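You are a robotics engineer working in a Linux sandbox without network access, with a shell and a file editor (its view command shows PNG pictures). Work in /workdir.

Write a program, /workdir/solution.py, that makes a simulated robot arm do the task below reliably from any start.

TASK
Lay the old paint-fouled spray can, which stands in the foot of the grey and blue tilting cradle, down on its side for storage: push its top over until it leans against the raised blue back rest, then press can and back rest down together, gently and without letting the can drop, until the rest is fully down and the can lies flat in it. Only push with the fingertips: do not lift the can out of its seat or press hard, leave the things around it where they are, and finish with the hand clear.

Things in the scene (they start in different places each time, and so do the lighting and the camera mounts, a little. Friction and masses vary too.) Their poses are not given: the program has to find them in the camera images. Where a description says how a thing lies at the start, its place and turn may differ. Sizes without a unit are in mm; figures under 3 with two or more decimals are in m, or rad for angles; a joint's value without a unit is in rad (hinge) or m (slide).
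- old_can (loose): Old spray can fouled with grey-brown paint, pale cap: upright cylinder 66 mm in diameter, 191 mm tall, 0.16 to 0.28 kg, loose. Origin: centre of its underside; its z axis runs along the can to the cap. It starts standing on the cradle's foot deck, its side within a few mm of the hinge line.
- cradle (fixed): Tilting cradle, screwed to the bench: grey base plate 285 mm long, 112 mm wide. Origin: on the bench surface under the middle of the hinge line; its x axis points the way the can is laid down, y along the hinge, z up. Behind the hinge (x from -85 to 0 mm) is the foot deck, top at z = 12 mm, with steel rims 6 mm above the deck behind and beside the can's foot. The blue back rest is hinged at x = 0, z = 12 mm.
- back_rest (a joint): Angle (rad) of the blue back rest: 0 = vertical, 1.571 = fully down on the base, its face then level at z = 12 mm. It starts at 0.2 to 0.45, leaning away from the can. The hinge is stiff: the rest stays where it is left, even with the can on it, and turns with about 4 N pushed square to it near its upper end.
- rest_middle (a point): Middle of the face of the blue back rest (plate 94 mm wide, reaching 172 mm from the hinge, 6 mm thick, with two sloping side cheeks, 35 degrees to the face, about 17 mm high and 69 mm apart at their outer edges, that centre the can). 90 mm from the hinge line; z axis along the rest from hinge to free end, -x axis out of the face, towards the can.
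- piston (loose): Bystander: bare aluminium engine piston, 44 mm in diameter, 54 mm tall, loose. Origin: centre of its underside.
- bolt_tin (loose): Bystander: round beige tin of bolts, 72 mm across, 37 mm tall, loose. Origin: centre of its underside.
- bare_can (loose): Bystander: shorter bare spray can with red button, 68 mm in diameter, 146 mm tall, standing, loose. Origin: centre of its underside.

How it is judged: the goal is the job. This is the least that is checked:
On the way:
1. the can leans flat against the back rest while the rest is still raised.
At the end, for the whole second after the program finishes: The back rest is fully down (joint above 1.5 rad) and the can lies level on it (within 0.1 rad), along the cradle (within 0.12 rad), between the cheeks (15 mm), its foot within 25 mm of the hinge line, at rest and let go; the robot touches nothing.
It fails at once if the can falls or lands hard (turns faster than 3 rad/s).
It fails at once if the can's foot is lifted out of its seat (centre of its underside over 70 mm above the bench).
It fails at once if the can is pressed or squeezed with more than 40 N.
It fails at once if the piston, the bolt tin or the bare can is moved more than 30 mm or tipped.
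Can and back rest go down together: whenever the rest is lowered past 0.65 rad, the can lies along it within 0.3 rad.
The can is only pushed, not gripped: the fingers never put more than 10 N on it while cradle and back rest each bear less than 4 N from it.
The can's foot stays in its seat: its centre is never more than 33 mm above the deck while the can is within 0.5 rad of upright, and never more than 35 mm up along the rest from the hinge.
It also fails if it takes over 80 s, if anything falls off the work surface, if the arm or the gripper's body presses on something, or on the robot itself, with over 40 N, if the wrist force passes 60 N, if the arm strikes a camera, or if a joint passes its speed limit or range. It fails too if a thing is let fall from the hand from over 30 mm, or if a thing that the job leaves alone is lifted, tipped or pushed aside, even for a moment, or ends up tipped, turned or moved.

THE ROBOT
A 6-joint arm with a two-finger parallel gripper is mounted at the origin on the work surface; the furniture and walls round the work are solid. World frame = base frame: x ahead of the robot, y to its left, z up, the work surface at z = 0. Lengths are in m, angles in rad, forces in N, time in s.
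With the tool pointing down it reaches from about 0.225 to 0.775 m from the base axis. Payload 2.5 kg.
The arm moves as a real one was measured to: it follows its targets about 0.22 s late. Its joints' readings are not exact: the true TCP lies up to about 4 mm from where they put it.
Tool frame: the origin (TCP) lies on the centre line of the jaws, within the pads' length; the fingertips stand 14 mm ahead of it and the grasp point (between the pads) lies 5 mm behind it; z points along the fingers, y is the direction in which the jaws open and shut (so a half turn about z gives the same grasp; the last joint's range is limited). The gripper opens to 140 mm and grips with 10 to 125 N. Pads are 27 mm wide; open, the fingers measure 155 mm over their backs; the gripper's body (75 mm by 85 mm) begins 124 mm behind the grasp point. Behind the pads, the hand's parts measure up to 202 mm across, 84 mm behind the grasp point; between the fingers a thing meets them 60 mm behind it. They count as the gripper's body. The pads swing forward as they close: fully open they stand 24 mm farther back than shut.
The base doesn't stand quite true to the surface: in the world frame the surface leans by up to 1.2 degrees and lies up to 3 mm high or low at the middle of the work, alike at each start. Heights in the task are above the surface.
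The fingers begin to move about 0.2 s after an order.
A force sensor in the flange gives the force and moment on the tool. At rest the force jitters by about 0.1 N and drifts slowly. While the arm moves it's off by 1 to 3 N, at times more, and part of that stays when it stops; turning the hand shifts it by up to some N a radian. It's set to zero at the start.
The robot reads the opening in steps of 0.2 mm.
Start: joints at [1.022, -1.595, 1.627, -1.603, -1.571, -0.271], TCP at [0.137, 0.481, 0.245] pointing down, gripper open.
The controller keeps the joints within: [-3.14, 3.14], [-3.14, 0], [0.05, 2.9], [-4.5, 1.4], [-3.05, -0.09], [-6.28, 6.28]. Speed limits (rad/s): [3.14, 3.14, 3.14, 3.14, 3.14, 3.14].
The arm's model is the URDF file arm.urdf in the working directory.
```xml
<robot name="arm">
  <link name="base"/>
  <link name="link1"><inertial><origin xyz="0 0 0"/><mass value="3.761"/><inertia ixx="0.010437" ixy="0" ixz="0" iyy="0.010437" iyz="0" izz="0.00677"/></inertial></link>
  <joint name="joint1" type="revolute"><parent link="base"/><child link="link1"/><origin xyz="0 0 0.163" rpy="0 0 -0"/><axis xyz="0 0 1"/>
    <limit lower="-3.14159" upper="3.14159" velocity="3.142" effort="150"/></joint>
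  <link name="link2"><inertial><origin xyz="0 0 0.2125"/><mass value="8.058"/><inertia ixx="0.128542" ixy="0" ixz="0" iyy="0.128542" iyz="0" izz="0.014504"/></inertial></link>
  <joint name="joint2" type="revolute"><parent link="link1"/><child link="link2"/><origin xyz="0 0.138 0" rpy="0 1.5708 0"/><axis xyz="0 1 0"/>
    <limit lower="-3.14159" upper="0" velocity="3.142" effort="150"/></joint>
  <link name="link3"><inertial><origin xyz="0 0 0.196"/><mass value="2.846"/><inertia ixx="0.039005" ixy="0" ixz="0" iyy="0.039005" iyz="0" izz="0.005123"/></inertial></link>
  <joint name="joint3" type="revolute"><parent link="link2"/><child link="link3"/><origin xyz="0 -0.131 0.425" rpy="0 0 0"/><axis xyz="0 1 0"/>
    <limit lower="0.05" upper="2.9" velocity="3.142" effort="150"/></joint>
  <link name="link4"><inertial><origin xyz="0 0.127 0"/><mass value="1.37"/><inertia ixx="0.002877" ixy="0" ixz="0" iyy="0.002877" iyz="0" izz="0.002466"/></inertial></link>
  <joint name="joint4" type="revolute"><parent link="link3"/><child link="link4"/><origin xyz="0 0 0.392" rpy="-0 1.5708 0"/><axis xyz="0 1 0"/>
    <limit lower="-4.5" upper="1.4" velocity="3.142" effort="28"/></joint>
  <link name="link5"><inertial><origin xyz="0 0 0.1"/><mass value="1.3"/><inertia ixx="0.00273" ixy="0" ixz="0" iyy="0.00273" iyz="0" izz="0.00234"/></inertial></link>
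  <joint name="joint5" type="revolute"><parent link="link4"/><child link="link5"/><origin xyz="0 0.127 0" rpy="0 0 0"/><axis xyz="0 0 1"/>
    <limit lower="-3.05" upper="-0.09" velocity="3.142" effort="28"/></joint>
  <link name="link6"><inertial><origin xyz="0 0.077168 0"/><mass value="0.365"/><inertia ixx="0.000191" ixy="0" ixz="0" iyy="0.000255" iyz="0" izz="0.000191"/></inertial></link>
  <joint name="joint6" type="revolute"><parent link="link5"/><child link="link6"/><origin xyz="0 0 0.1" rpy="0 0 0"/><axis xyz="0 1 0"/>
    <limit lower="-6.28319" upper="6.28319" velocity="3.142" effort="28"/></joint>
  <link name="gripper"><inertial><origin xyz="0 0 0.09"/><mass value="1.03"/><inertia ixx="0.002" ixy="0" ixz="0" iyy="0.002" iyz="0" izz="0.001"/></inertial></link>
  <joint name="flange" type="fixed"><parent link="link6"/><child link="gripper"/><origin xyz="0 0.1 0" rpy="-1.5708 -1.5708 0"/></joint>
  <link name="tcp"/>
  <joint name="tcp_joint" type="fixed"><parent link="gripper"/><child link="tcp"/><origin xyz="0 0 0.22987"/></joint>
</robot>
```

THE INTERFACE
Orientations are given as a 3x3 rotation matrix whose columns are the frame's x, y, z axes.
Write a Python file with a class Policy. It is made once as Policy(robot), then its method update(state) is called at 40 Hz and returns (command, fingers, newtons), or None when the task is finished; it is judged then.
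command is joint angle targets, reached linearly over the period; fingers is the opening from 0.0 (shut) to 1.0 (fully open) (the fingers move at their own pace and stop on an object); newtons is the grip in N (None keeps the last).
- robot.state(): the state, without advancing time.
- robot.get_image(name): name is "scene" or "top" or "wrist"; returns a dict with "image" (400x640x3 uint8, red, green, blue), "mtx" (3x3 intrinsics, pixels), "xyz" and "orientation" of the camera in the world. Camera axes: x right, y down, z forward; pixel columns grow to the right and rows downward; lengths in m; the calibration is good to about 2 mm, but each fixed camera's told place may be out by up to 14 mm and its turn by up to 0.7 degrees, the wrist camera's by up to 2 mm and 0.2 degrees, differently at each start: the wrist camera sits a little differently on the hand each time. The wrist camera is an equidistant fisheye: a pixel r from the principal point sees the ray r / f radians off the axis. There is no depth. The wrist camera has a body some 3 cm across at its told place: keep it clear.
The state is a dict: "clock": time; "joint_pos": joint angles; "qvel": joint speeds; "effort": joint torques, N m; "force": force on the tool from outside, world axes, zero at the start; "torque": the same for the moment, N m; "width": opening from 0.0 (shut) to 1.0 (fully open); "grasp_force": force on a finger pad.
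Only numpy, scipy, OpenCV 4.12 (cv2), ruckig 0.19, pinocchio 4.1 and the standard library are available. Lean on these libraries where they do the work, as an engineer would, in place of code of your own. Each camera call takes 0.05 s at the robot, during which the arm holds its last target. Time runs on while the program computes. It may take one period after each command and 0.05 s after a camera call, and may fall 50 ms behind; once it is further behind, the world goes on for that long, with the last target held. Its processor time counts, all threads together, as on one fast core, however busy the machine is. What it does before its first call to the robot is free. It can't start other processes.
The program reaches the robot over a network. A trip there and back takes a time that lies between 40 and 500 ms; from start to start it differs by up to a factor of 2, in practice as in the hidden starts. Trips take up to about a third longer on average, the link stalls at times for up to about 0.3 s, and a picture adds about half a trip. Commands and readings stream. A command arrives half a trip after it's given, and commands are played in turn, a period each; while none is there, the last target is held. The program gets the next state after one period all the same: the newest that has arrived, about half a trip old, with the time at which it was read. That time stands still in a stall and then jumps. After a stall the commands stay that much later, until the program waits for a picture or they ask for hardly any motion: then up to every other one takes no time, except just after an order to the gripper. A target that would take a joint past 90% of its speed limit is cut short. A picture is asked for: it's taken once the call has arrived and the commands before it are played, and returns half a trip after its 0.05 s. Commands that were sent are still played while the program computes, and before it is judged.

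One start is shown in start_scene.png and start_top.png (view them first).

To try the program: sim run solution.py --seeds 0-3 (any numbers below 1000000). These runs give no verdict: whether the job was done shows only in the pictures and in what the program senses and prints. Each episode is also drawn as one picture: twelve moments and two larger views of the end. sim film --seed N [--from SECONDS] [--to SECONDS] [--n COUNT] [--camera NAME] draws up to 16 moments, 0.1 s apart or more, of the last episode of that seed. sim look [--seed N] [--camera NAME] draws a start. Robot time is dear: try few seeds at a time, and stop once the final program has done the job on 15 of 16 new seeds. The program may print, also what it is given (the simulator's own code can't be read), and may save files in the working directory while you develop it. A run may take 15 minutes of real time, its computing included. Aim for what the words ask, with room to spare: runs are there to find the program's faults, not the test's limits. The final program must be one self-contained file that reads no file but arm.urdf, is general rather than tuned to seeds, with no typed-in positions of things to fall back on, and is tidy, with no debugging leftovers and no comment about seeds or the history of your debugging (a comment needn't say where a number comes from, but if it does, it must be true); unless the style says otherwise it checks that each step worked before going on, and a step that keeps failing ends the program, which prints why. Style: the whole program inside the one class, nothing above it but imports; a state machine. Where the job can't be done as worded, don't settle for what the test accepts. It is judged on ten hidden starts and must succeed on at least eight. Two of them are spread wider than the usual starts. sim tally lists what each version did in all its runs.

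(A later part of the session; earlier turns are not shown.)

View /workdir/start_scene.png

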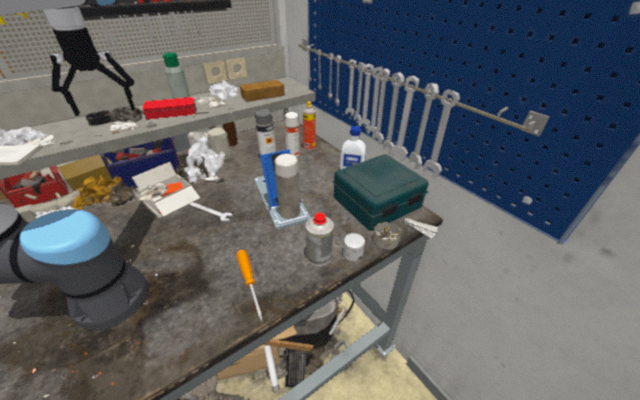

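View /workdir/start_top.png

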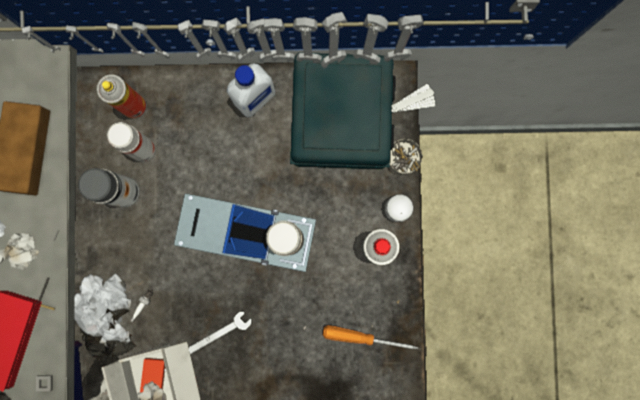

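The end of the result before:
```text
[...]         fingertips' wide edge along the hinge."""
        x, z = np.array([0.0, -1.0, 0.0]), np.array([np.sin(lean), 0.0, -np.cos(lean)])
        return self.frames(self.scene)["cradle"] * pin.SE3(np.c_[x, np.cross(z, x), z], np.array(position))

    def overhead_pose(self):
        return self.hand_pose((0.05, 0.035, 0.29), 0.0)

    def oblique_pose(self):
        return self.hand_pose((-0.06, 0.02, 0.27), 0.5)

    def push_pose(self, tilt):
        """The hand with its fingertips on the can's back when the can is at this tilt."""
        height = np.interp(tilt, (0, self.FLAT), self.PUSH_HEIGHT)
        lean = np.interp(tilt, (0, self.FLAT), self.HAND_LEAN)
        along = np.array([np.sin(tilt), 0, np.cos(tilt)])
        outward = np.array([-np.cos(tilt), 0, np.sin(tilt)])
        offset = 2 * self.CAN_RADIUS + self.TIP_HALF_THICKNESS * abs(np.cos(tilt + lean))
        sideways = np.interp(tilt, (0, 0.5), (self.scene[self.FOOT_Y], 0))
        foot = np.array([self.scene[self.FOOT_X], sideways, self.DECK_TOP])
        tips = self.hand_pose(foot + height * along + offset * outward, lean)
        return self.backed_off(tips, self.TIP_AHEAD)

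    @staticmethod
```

```bash
cd /workdir; sim run solution.py --seeds 2000-2007 | grep -v printed | sed 's/(forces smoothed.*limit)//'
```

```text
seed 2000: ran (38.24 s, 0.56 s of it while the program computed)
  peaks : {'wrist_N': 11.47, 'joint_speed': 0.25}
    cradle at [ 0.546 -0.066 -0.002], rest at 0.33 rad
    can leans at 0.37 rad on the rest at 0.35 rad
    done: rest at 1.58 rad, can at 1.57 rad
seed 2001: ran (37.89 s, 0.51 s of it while the program computed)
  peaks : {'wrist_N': 11.28, 'joint_speed': 0.25}
    cradle at [ 0.493 -0.001 -0.002], rest at 0.25 rad
    can leans at 0.33 rad on the rest at 0.29 rad
    done: rest at 1.58 rad, can at 1.57 rad
seed 2002: ran (40.85 s, 0.59 s of it while the program computed)
  peaks : {'wrist_N': 10.18, 'joint_speed': 0.24}
    cradle at [ 0.513  0.077 -0.003], rest at 0.31 rad
    can leans at 0.38 rad on the rest at 0.35 rad
    done: rest at 1.58 rad, can at 1.58 rad
seed 2003: ran (35.98 s, 0.57 s of it while the program computed)
  peaks : {'wrist_N': 9.38, 'joint_speed': 0.25}
    cradle at [ 0.574  0.066 -0.003], rest at 0.20 rad
    can leans at 0.26 rad on the rest at 0.24 rad
    done: rest at 1.57 rad, can at 1.57 rad
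seed 2004: ran (37.96 s, 0.5 s of it while the program computed)
  peaks : {'wrist_N': 10.21, 'joint_speed': 0.25}
    cradle at [ 0.55   0.077 -0.003], rest at 0.42 rad
    can leans at 0.51 rad on the rest at 0.46 rad
    done: rest at 1.58 rad, can at 1.57 rad
seed 2005: ran (37.96 s, 0.61 s of it while the program computed)
  peaks : {'wrist_N': 10.68, 'joint_speed': 0.25}
    cradle at [ 0.525  0.065 -0.003], rest at 0.35 rad
    can leans at 0.38 rad on the rest at 0.36 rad
    done: rest at 1.58 rad, can at 1.57 rad
seed 2006: ran (36.07 s, 0.52 s of it while the program computed)
  peaks : {'wrist_N': 10.0, 'joint_speed': 0.25}
    cradle at [ 0.518  0.096 -0.003], rest at 0.43 rad
    can leans at 0.50 rad on the rest at 0.47 rad
    done: rest at 1.58 rad, can at 1.57 rad
seed 2007: ran (37.55 s, 0.57 s of it while the program computed)
  peaks : {'wrist_N': 11.33, 'joint_speed': 0.28}
    cradle at [ 0.443 -0.004 -0.004], rest at 0.22 rad
    can leans at 0.26 rad on the rest at 0.23 rad
    done: rest at 1.58 rad, can at 1.57 rad
seed 2000 drawn, picture: /workdir/pics/film_23_2000.png
seed 2001 drawn, picture: /workdir/pics/film_23_2001.png
seed 2002 drawn, picture: /workdir/pics/film_23_2002.png
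seed 2003 drawn, picture: /workdir/pics/film_23_2003.png
seed 2004 drawn, picture: /workdir/pics/film_23_2004.png
seed 2005 drawn, picture: /workdir/pics/film_23_2005.png
seed 2006 drawn, picture: /workdir/pics/film_23_2006.png
seed 2007 drawn, picture: /workdir/pics/film_23_2007.png
8 run
```

```bash
cd /workdir; sim run solution.py --seeds 2008-2015 | grep -v -e printed -e drawn | sed 's/(forces smoothed.*limit)//'; python3 - <<'E'
import cv2,glob,numpy as np
E=[];S=[]
for s in range(2000,2016):
    im=cv2.imread(glob.glob(f'pics/film_*_{s}.png')[0]); E.append(cv2.resize(im[675:],(960,360),interpolation=cv2.INTER_AREA))
    S.append(np.hstack([im[60:180,80:240],im[510:630,980:1140]]))
for k in (0,1): cv2.imwrite(f'/tmp/e{k}.png',np.vstack([np.hstack(E[i:i+2]) for i in range(8*k,8*k+8,2)]))
cv2.imwrite('/tmp/s.png',cv2.resize(np.vstack([np.hstack(S[i:i+4]) for i in range(0,16,4)]),None,fx=1.5,fy=1.5,interpolation=cv2.INTER_CUBIC))
E
sim film --seed 2004 --from 14.6 --to 17.6 --n 16 --camera scene; sim tally
```

View /tmp/e0.png

View /tmp/e1.png

View /tmp/s.png

```text
seed 2008: ran (37.18 s, 0.6 s of it while the program computed)
  peaks : {'wrist_N': 10.81, 'joint_speed': 0.25}
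    cradle at [ 0.499  0.053 -0.002], rest at 0.36 rad
    can leans at 0.41 rad on the rest at 0.39 rad
    done: rest at 1.58 rad, can at 1.57 rad
seed 2009: ran (36.18 s, 0.54 s of it while the program computed)
  peaks : {'wrist_N': 11.3, 'joint_speed': 0.25}
    cradle at [ 0.506  0.097 -0.003], rest at 0.24 rad
    can leans at 0.29 rad on the rest at 0.26 rad
    done: rest at 1.57 rad, can at 1.57 rad
seed 2010: ran (37.98 s, 0.61 s of it while the program computed)
  peaks : {'wrist_N': 9.81, 'joint_speed': 0.27}
    cradle at [ 0.512  0.015 -0.003], rest at 0.24 rad
    can leans at 0.29 rad on the rest at 0.27 rad
    done: rest at 1.58 rad, can at 1.57 rad
seed 2011: ran (38.48 s, 0.57 s of it while the program computed)
  peaks : {'wrist_N': 10.48, 'joint_speed': 0.25}
    cradle at [ 0.518 -0.014 -0.003], rest at 0.33 rad
    can leans at 0.40 rad on the rest at 0.36 rad
    done: rest at 1.57 rad, can at 1.58 rad
seed 2012: ran (39.95 s, 0.61 s of it while the program computed)
  peaks : {'wrist_N': 9.31, 'joint_speed': 0.25}
    cradle at [ 0.539  0.034 -0.002], rest at 0.21 rad
    can leans at 0.28 rad on the rest at 0.25 rad
    done: rest at 1.57 rad, can at 1.57 rad
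seed 2013: ran (39.18 s, 0.61 s of it while the program computed)
  peaks : {'wrist_N': 11.17, 'joint_speed': 0.25}
    cradle at [ 0.472 -0.056 -0.004], rest at 0.20 rad
    can leans at 0.24 rad on the rest at 0.22 rad
    done: rest at 1.58 rad, can at 1.57 rad
seed 2014: ran (36.76 s, 0.55 s of it while the program computed)
  peaks : {'wrist_N': 8.75, 'joint_speed': 0.25}
    cradle at [ 0.568  0.017 -0.003], rest at 0.36 rad
    can leans at 0.40 rad on the rest at 0.38 rad
    done: rest at 1.58 rad, can at 1.58 rad
seed 2015: ran (37.47 s, 0.6 s of it while the program computed)
  peaks : {'wrist_N': 11.97, 'joint_speed': 0.25}
    cradle at [ 0.504  0.028 -0.002], rest at 0.27 rad
    can leans at 0.35 rad on the rest at 0.32 rad
    done: rest at 1.57 rad, can at 1.58 rad
8 run
picture: /workdir/pics/part_2_2004.png
version 1, dev/probe.py: 2 runs, on seeds 0-1; peak wrist force 0 N, highest fall 0 mm, largest shift of a thing to be left alone 0 mm
version 2, dev/views.py: 3 runs, on seeds 1-2,6; peak wrist force 1 N, highest fall 0 mm, largest shift of a thing to be left alone 0 mm
version 3, dev/run.py: 1 runs, on seeds 1; peak wrist force 12 N, highest fall 0 mm, largest shift of a thing to be left alone 0 mm
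version 4, dev/run.py: 4 runs, on seeds 2-5; peak wrist force 11 N, highest fall 0 mm, largest shift of a thing to be left alone 0 mm
version 5, dev/run.py: 4 runs, on seeds 106-107,111,126; peak wrist force 10 N, highest fall 0 mm, largest shift of a thing to be left alone 0 mm
version 6, dev/retry.py: 1 runs, on seeds 108; peak wrist force 12 N, highest fall 0 mm, largest shift of a thing to be left alone 0 mm
version 7, solution.py as it stands: 16 runs, on seeds 2000-2015; peak wrist force 12 N, highest fall 0 mm, largest shift of a thing to be left alone 0 mm
```

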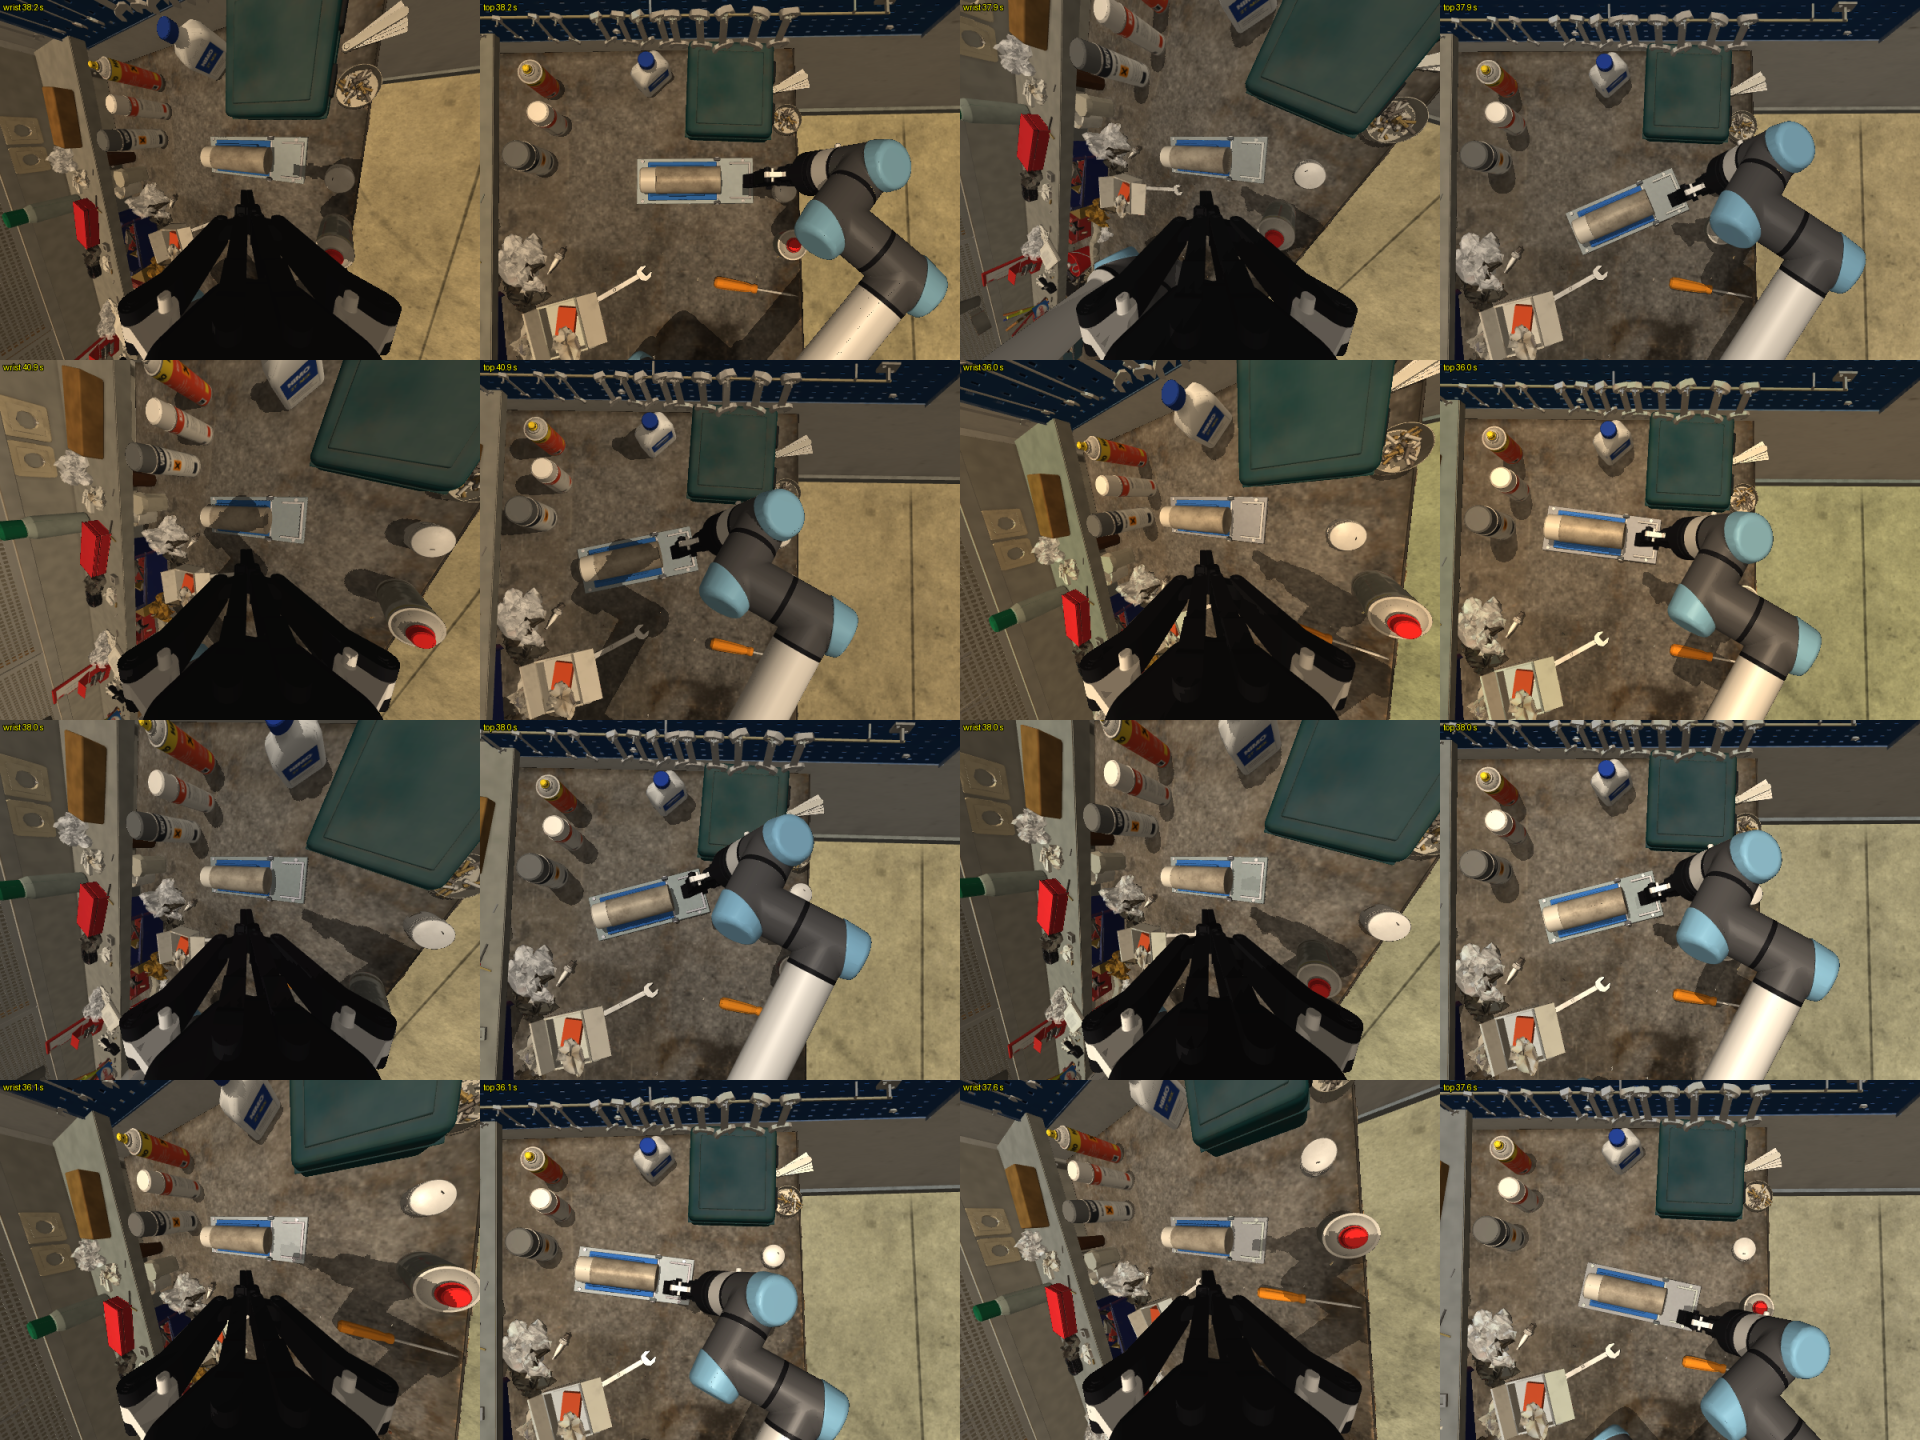

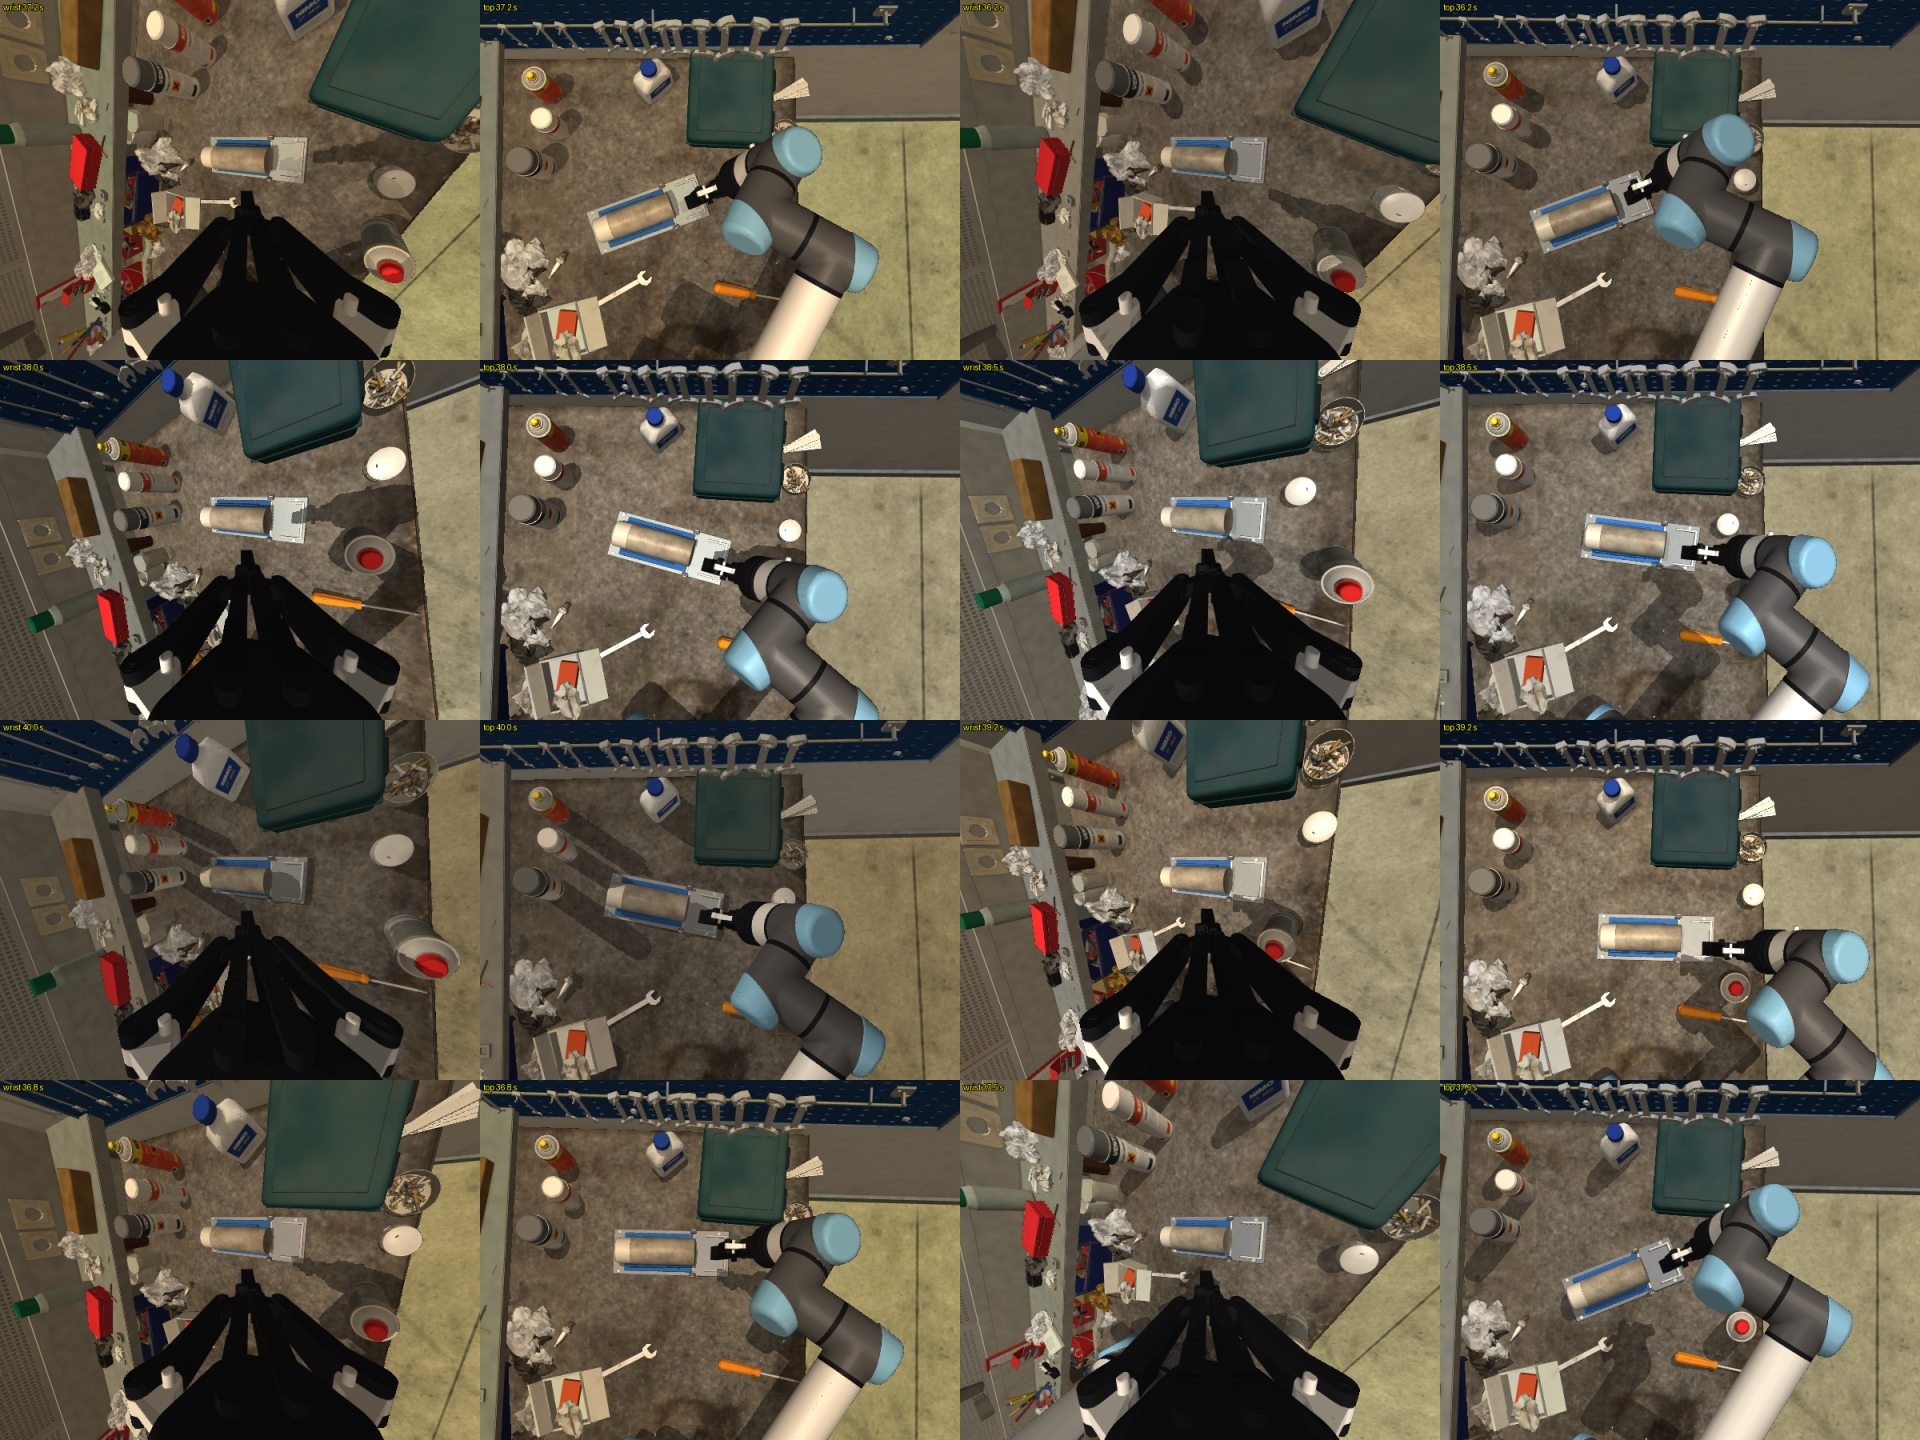

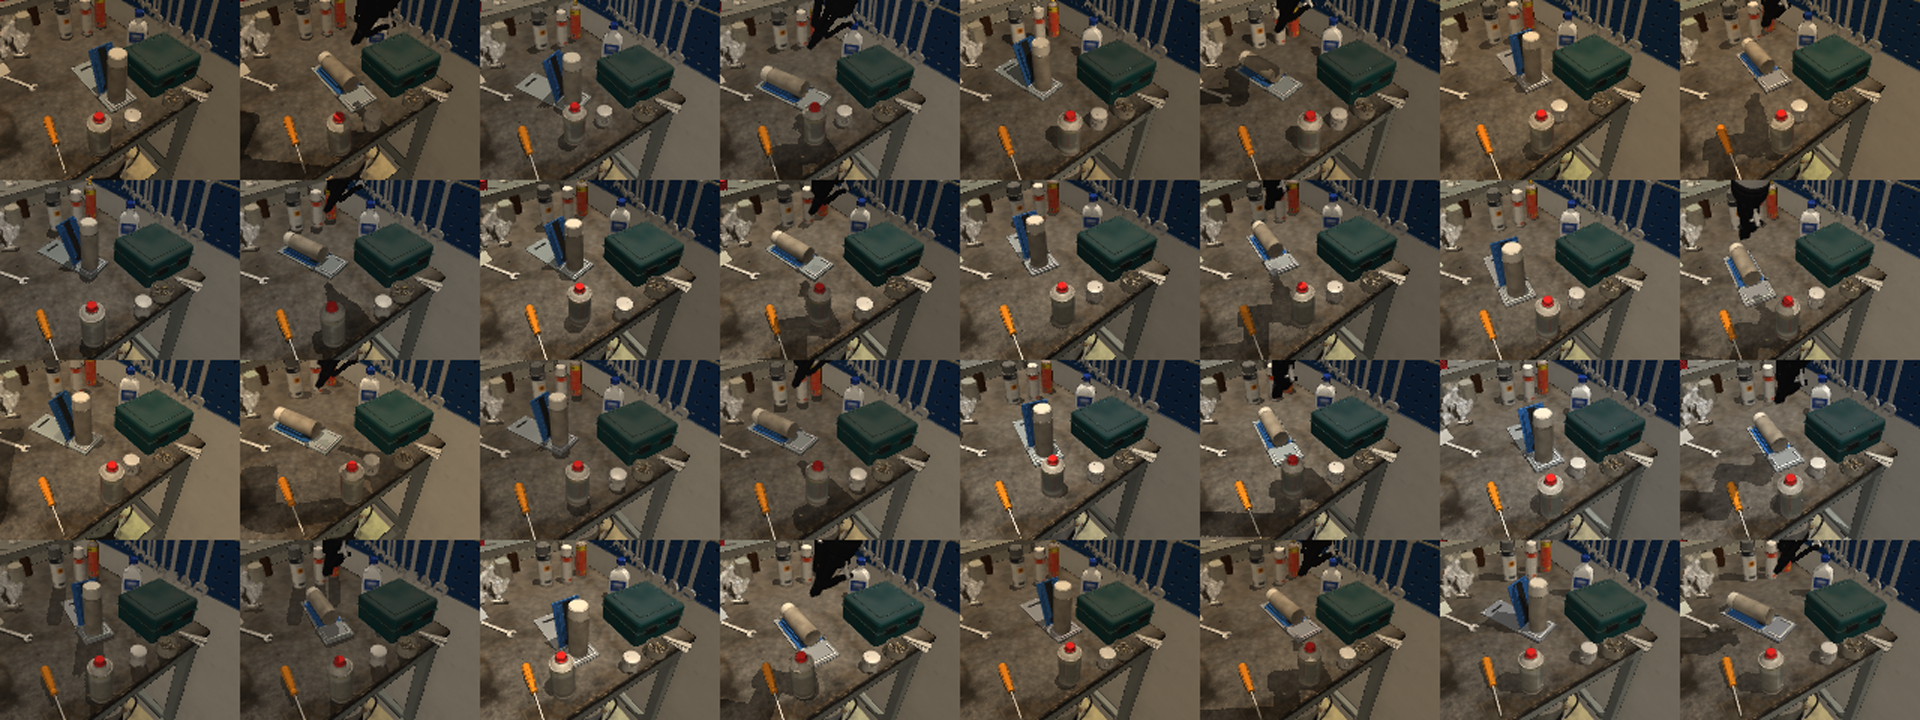

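```bash
cd /workdir; f=$(sim film --seed 2004 --from 15.2 --to 16.7 --n 16 --camera wrist | awk '{print $2}'); python3 - $f <<'E'
import cv2,sys,numpy as np
im=cv2.imread(sys.argv[1]); T=[cv2.resize(np.clip(im[r*225+85:r*225+150,c*300+105:c*300+215]*1.6,0,255).astype(np.uint8),None,fx=4,fy=4,interpolation=cv2.INTER_CUBIC) for r in range(4) for c in range(4)]
cv2.imwrite('/tmp/z.png',np.vstack([np.hstack(T[i:i+4]) for i in range(0,16,4)]))
E
rm -rf __pycache__; grep -n -i -E "seed|debug|pickle|open\(" solution.py; wc -l solution.py
```

View /tmp/z.png

```text
487 solution.py
```

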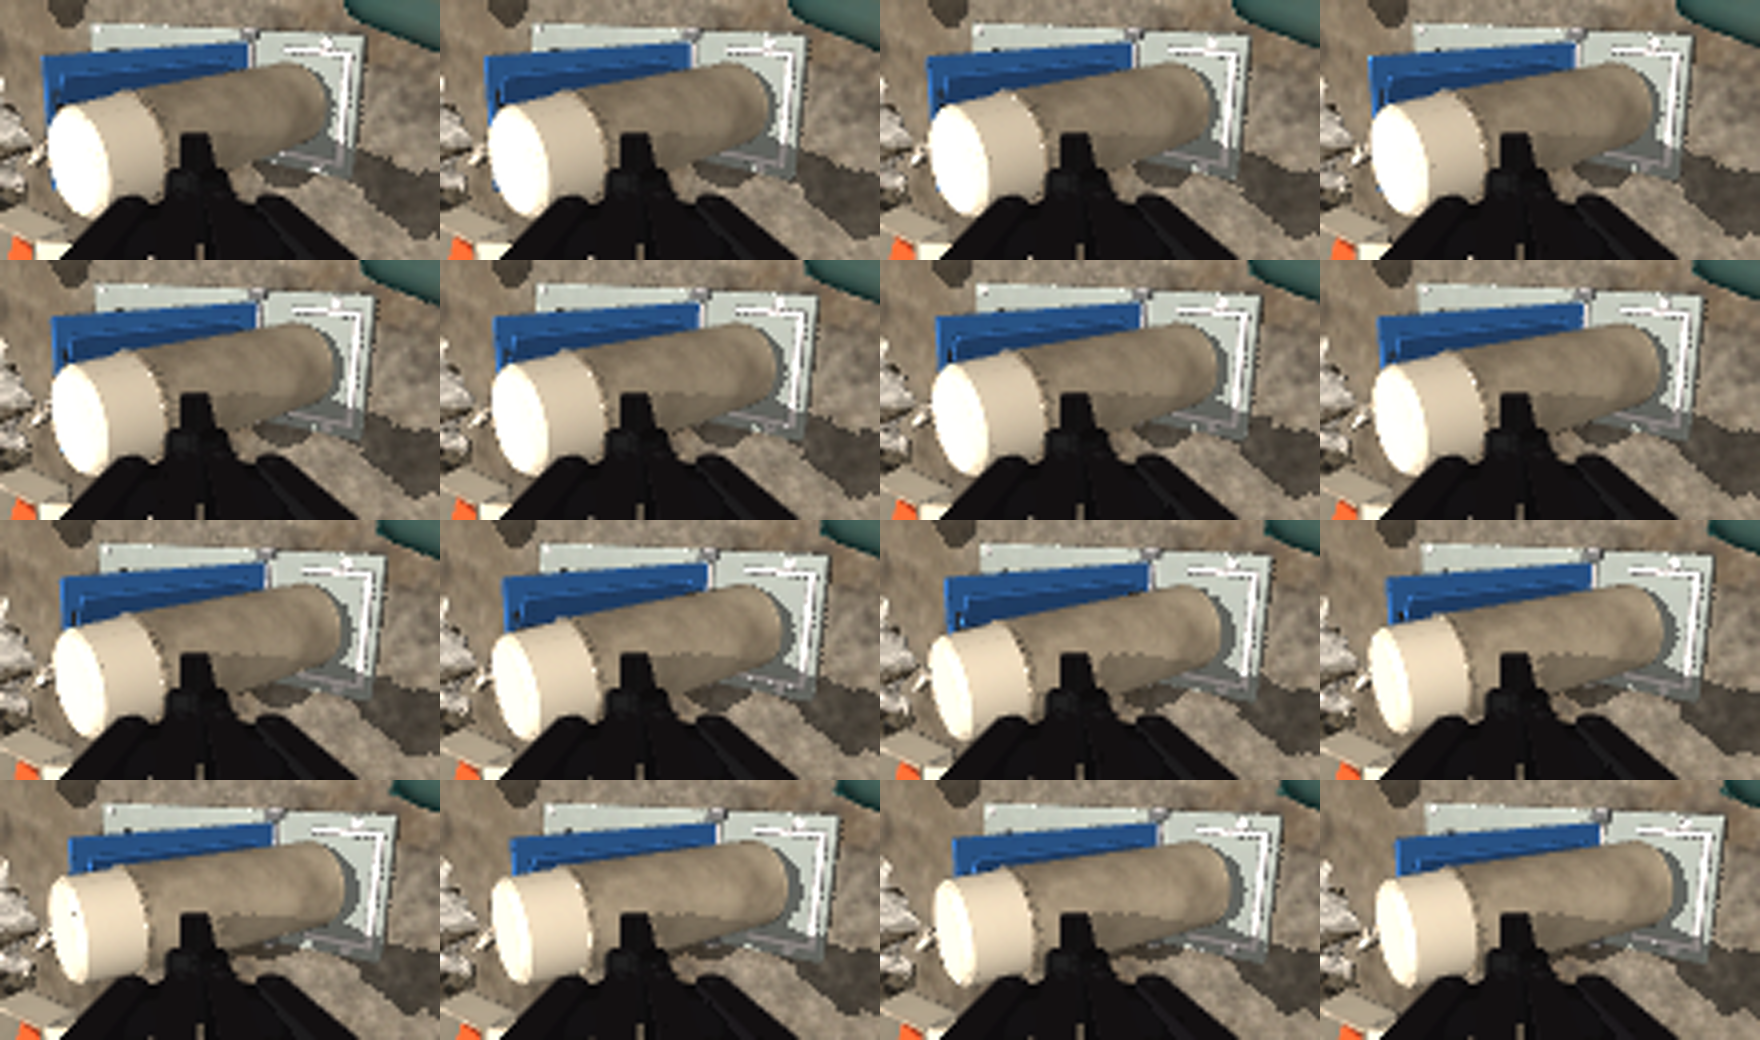

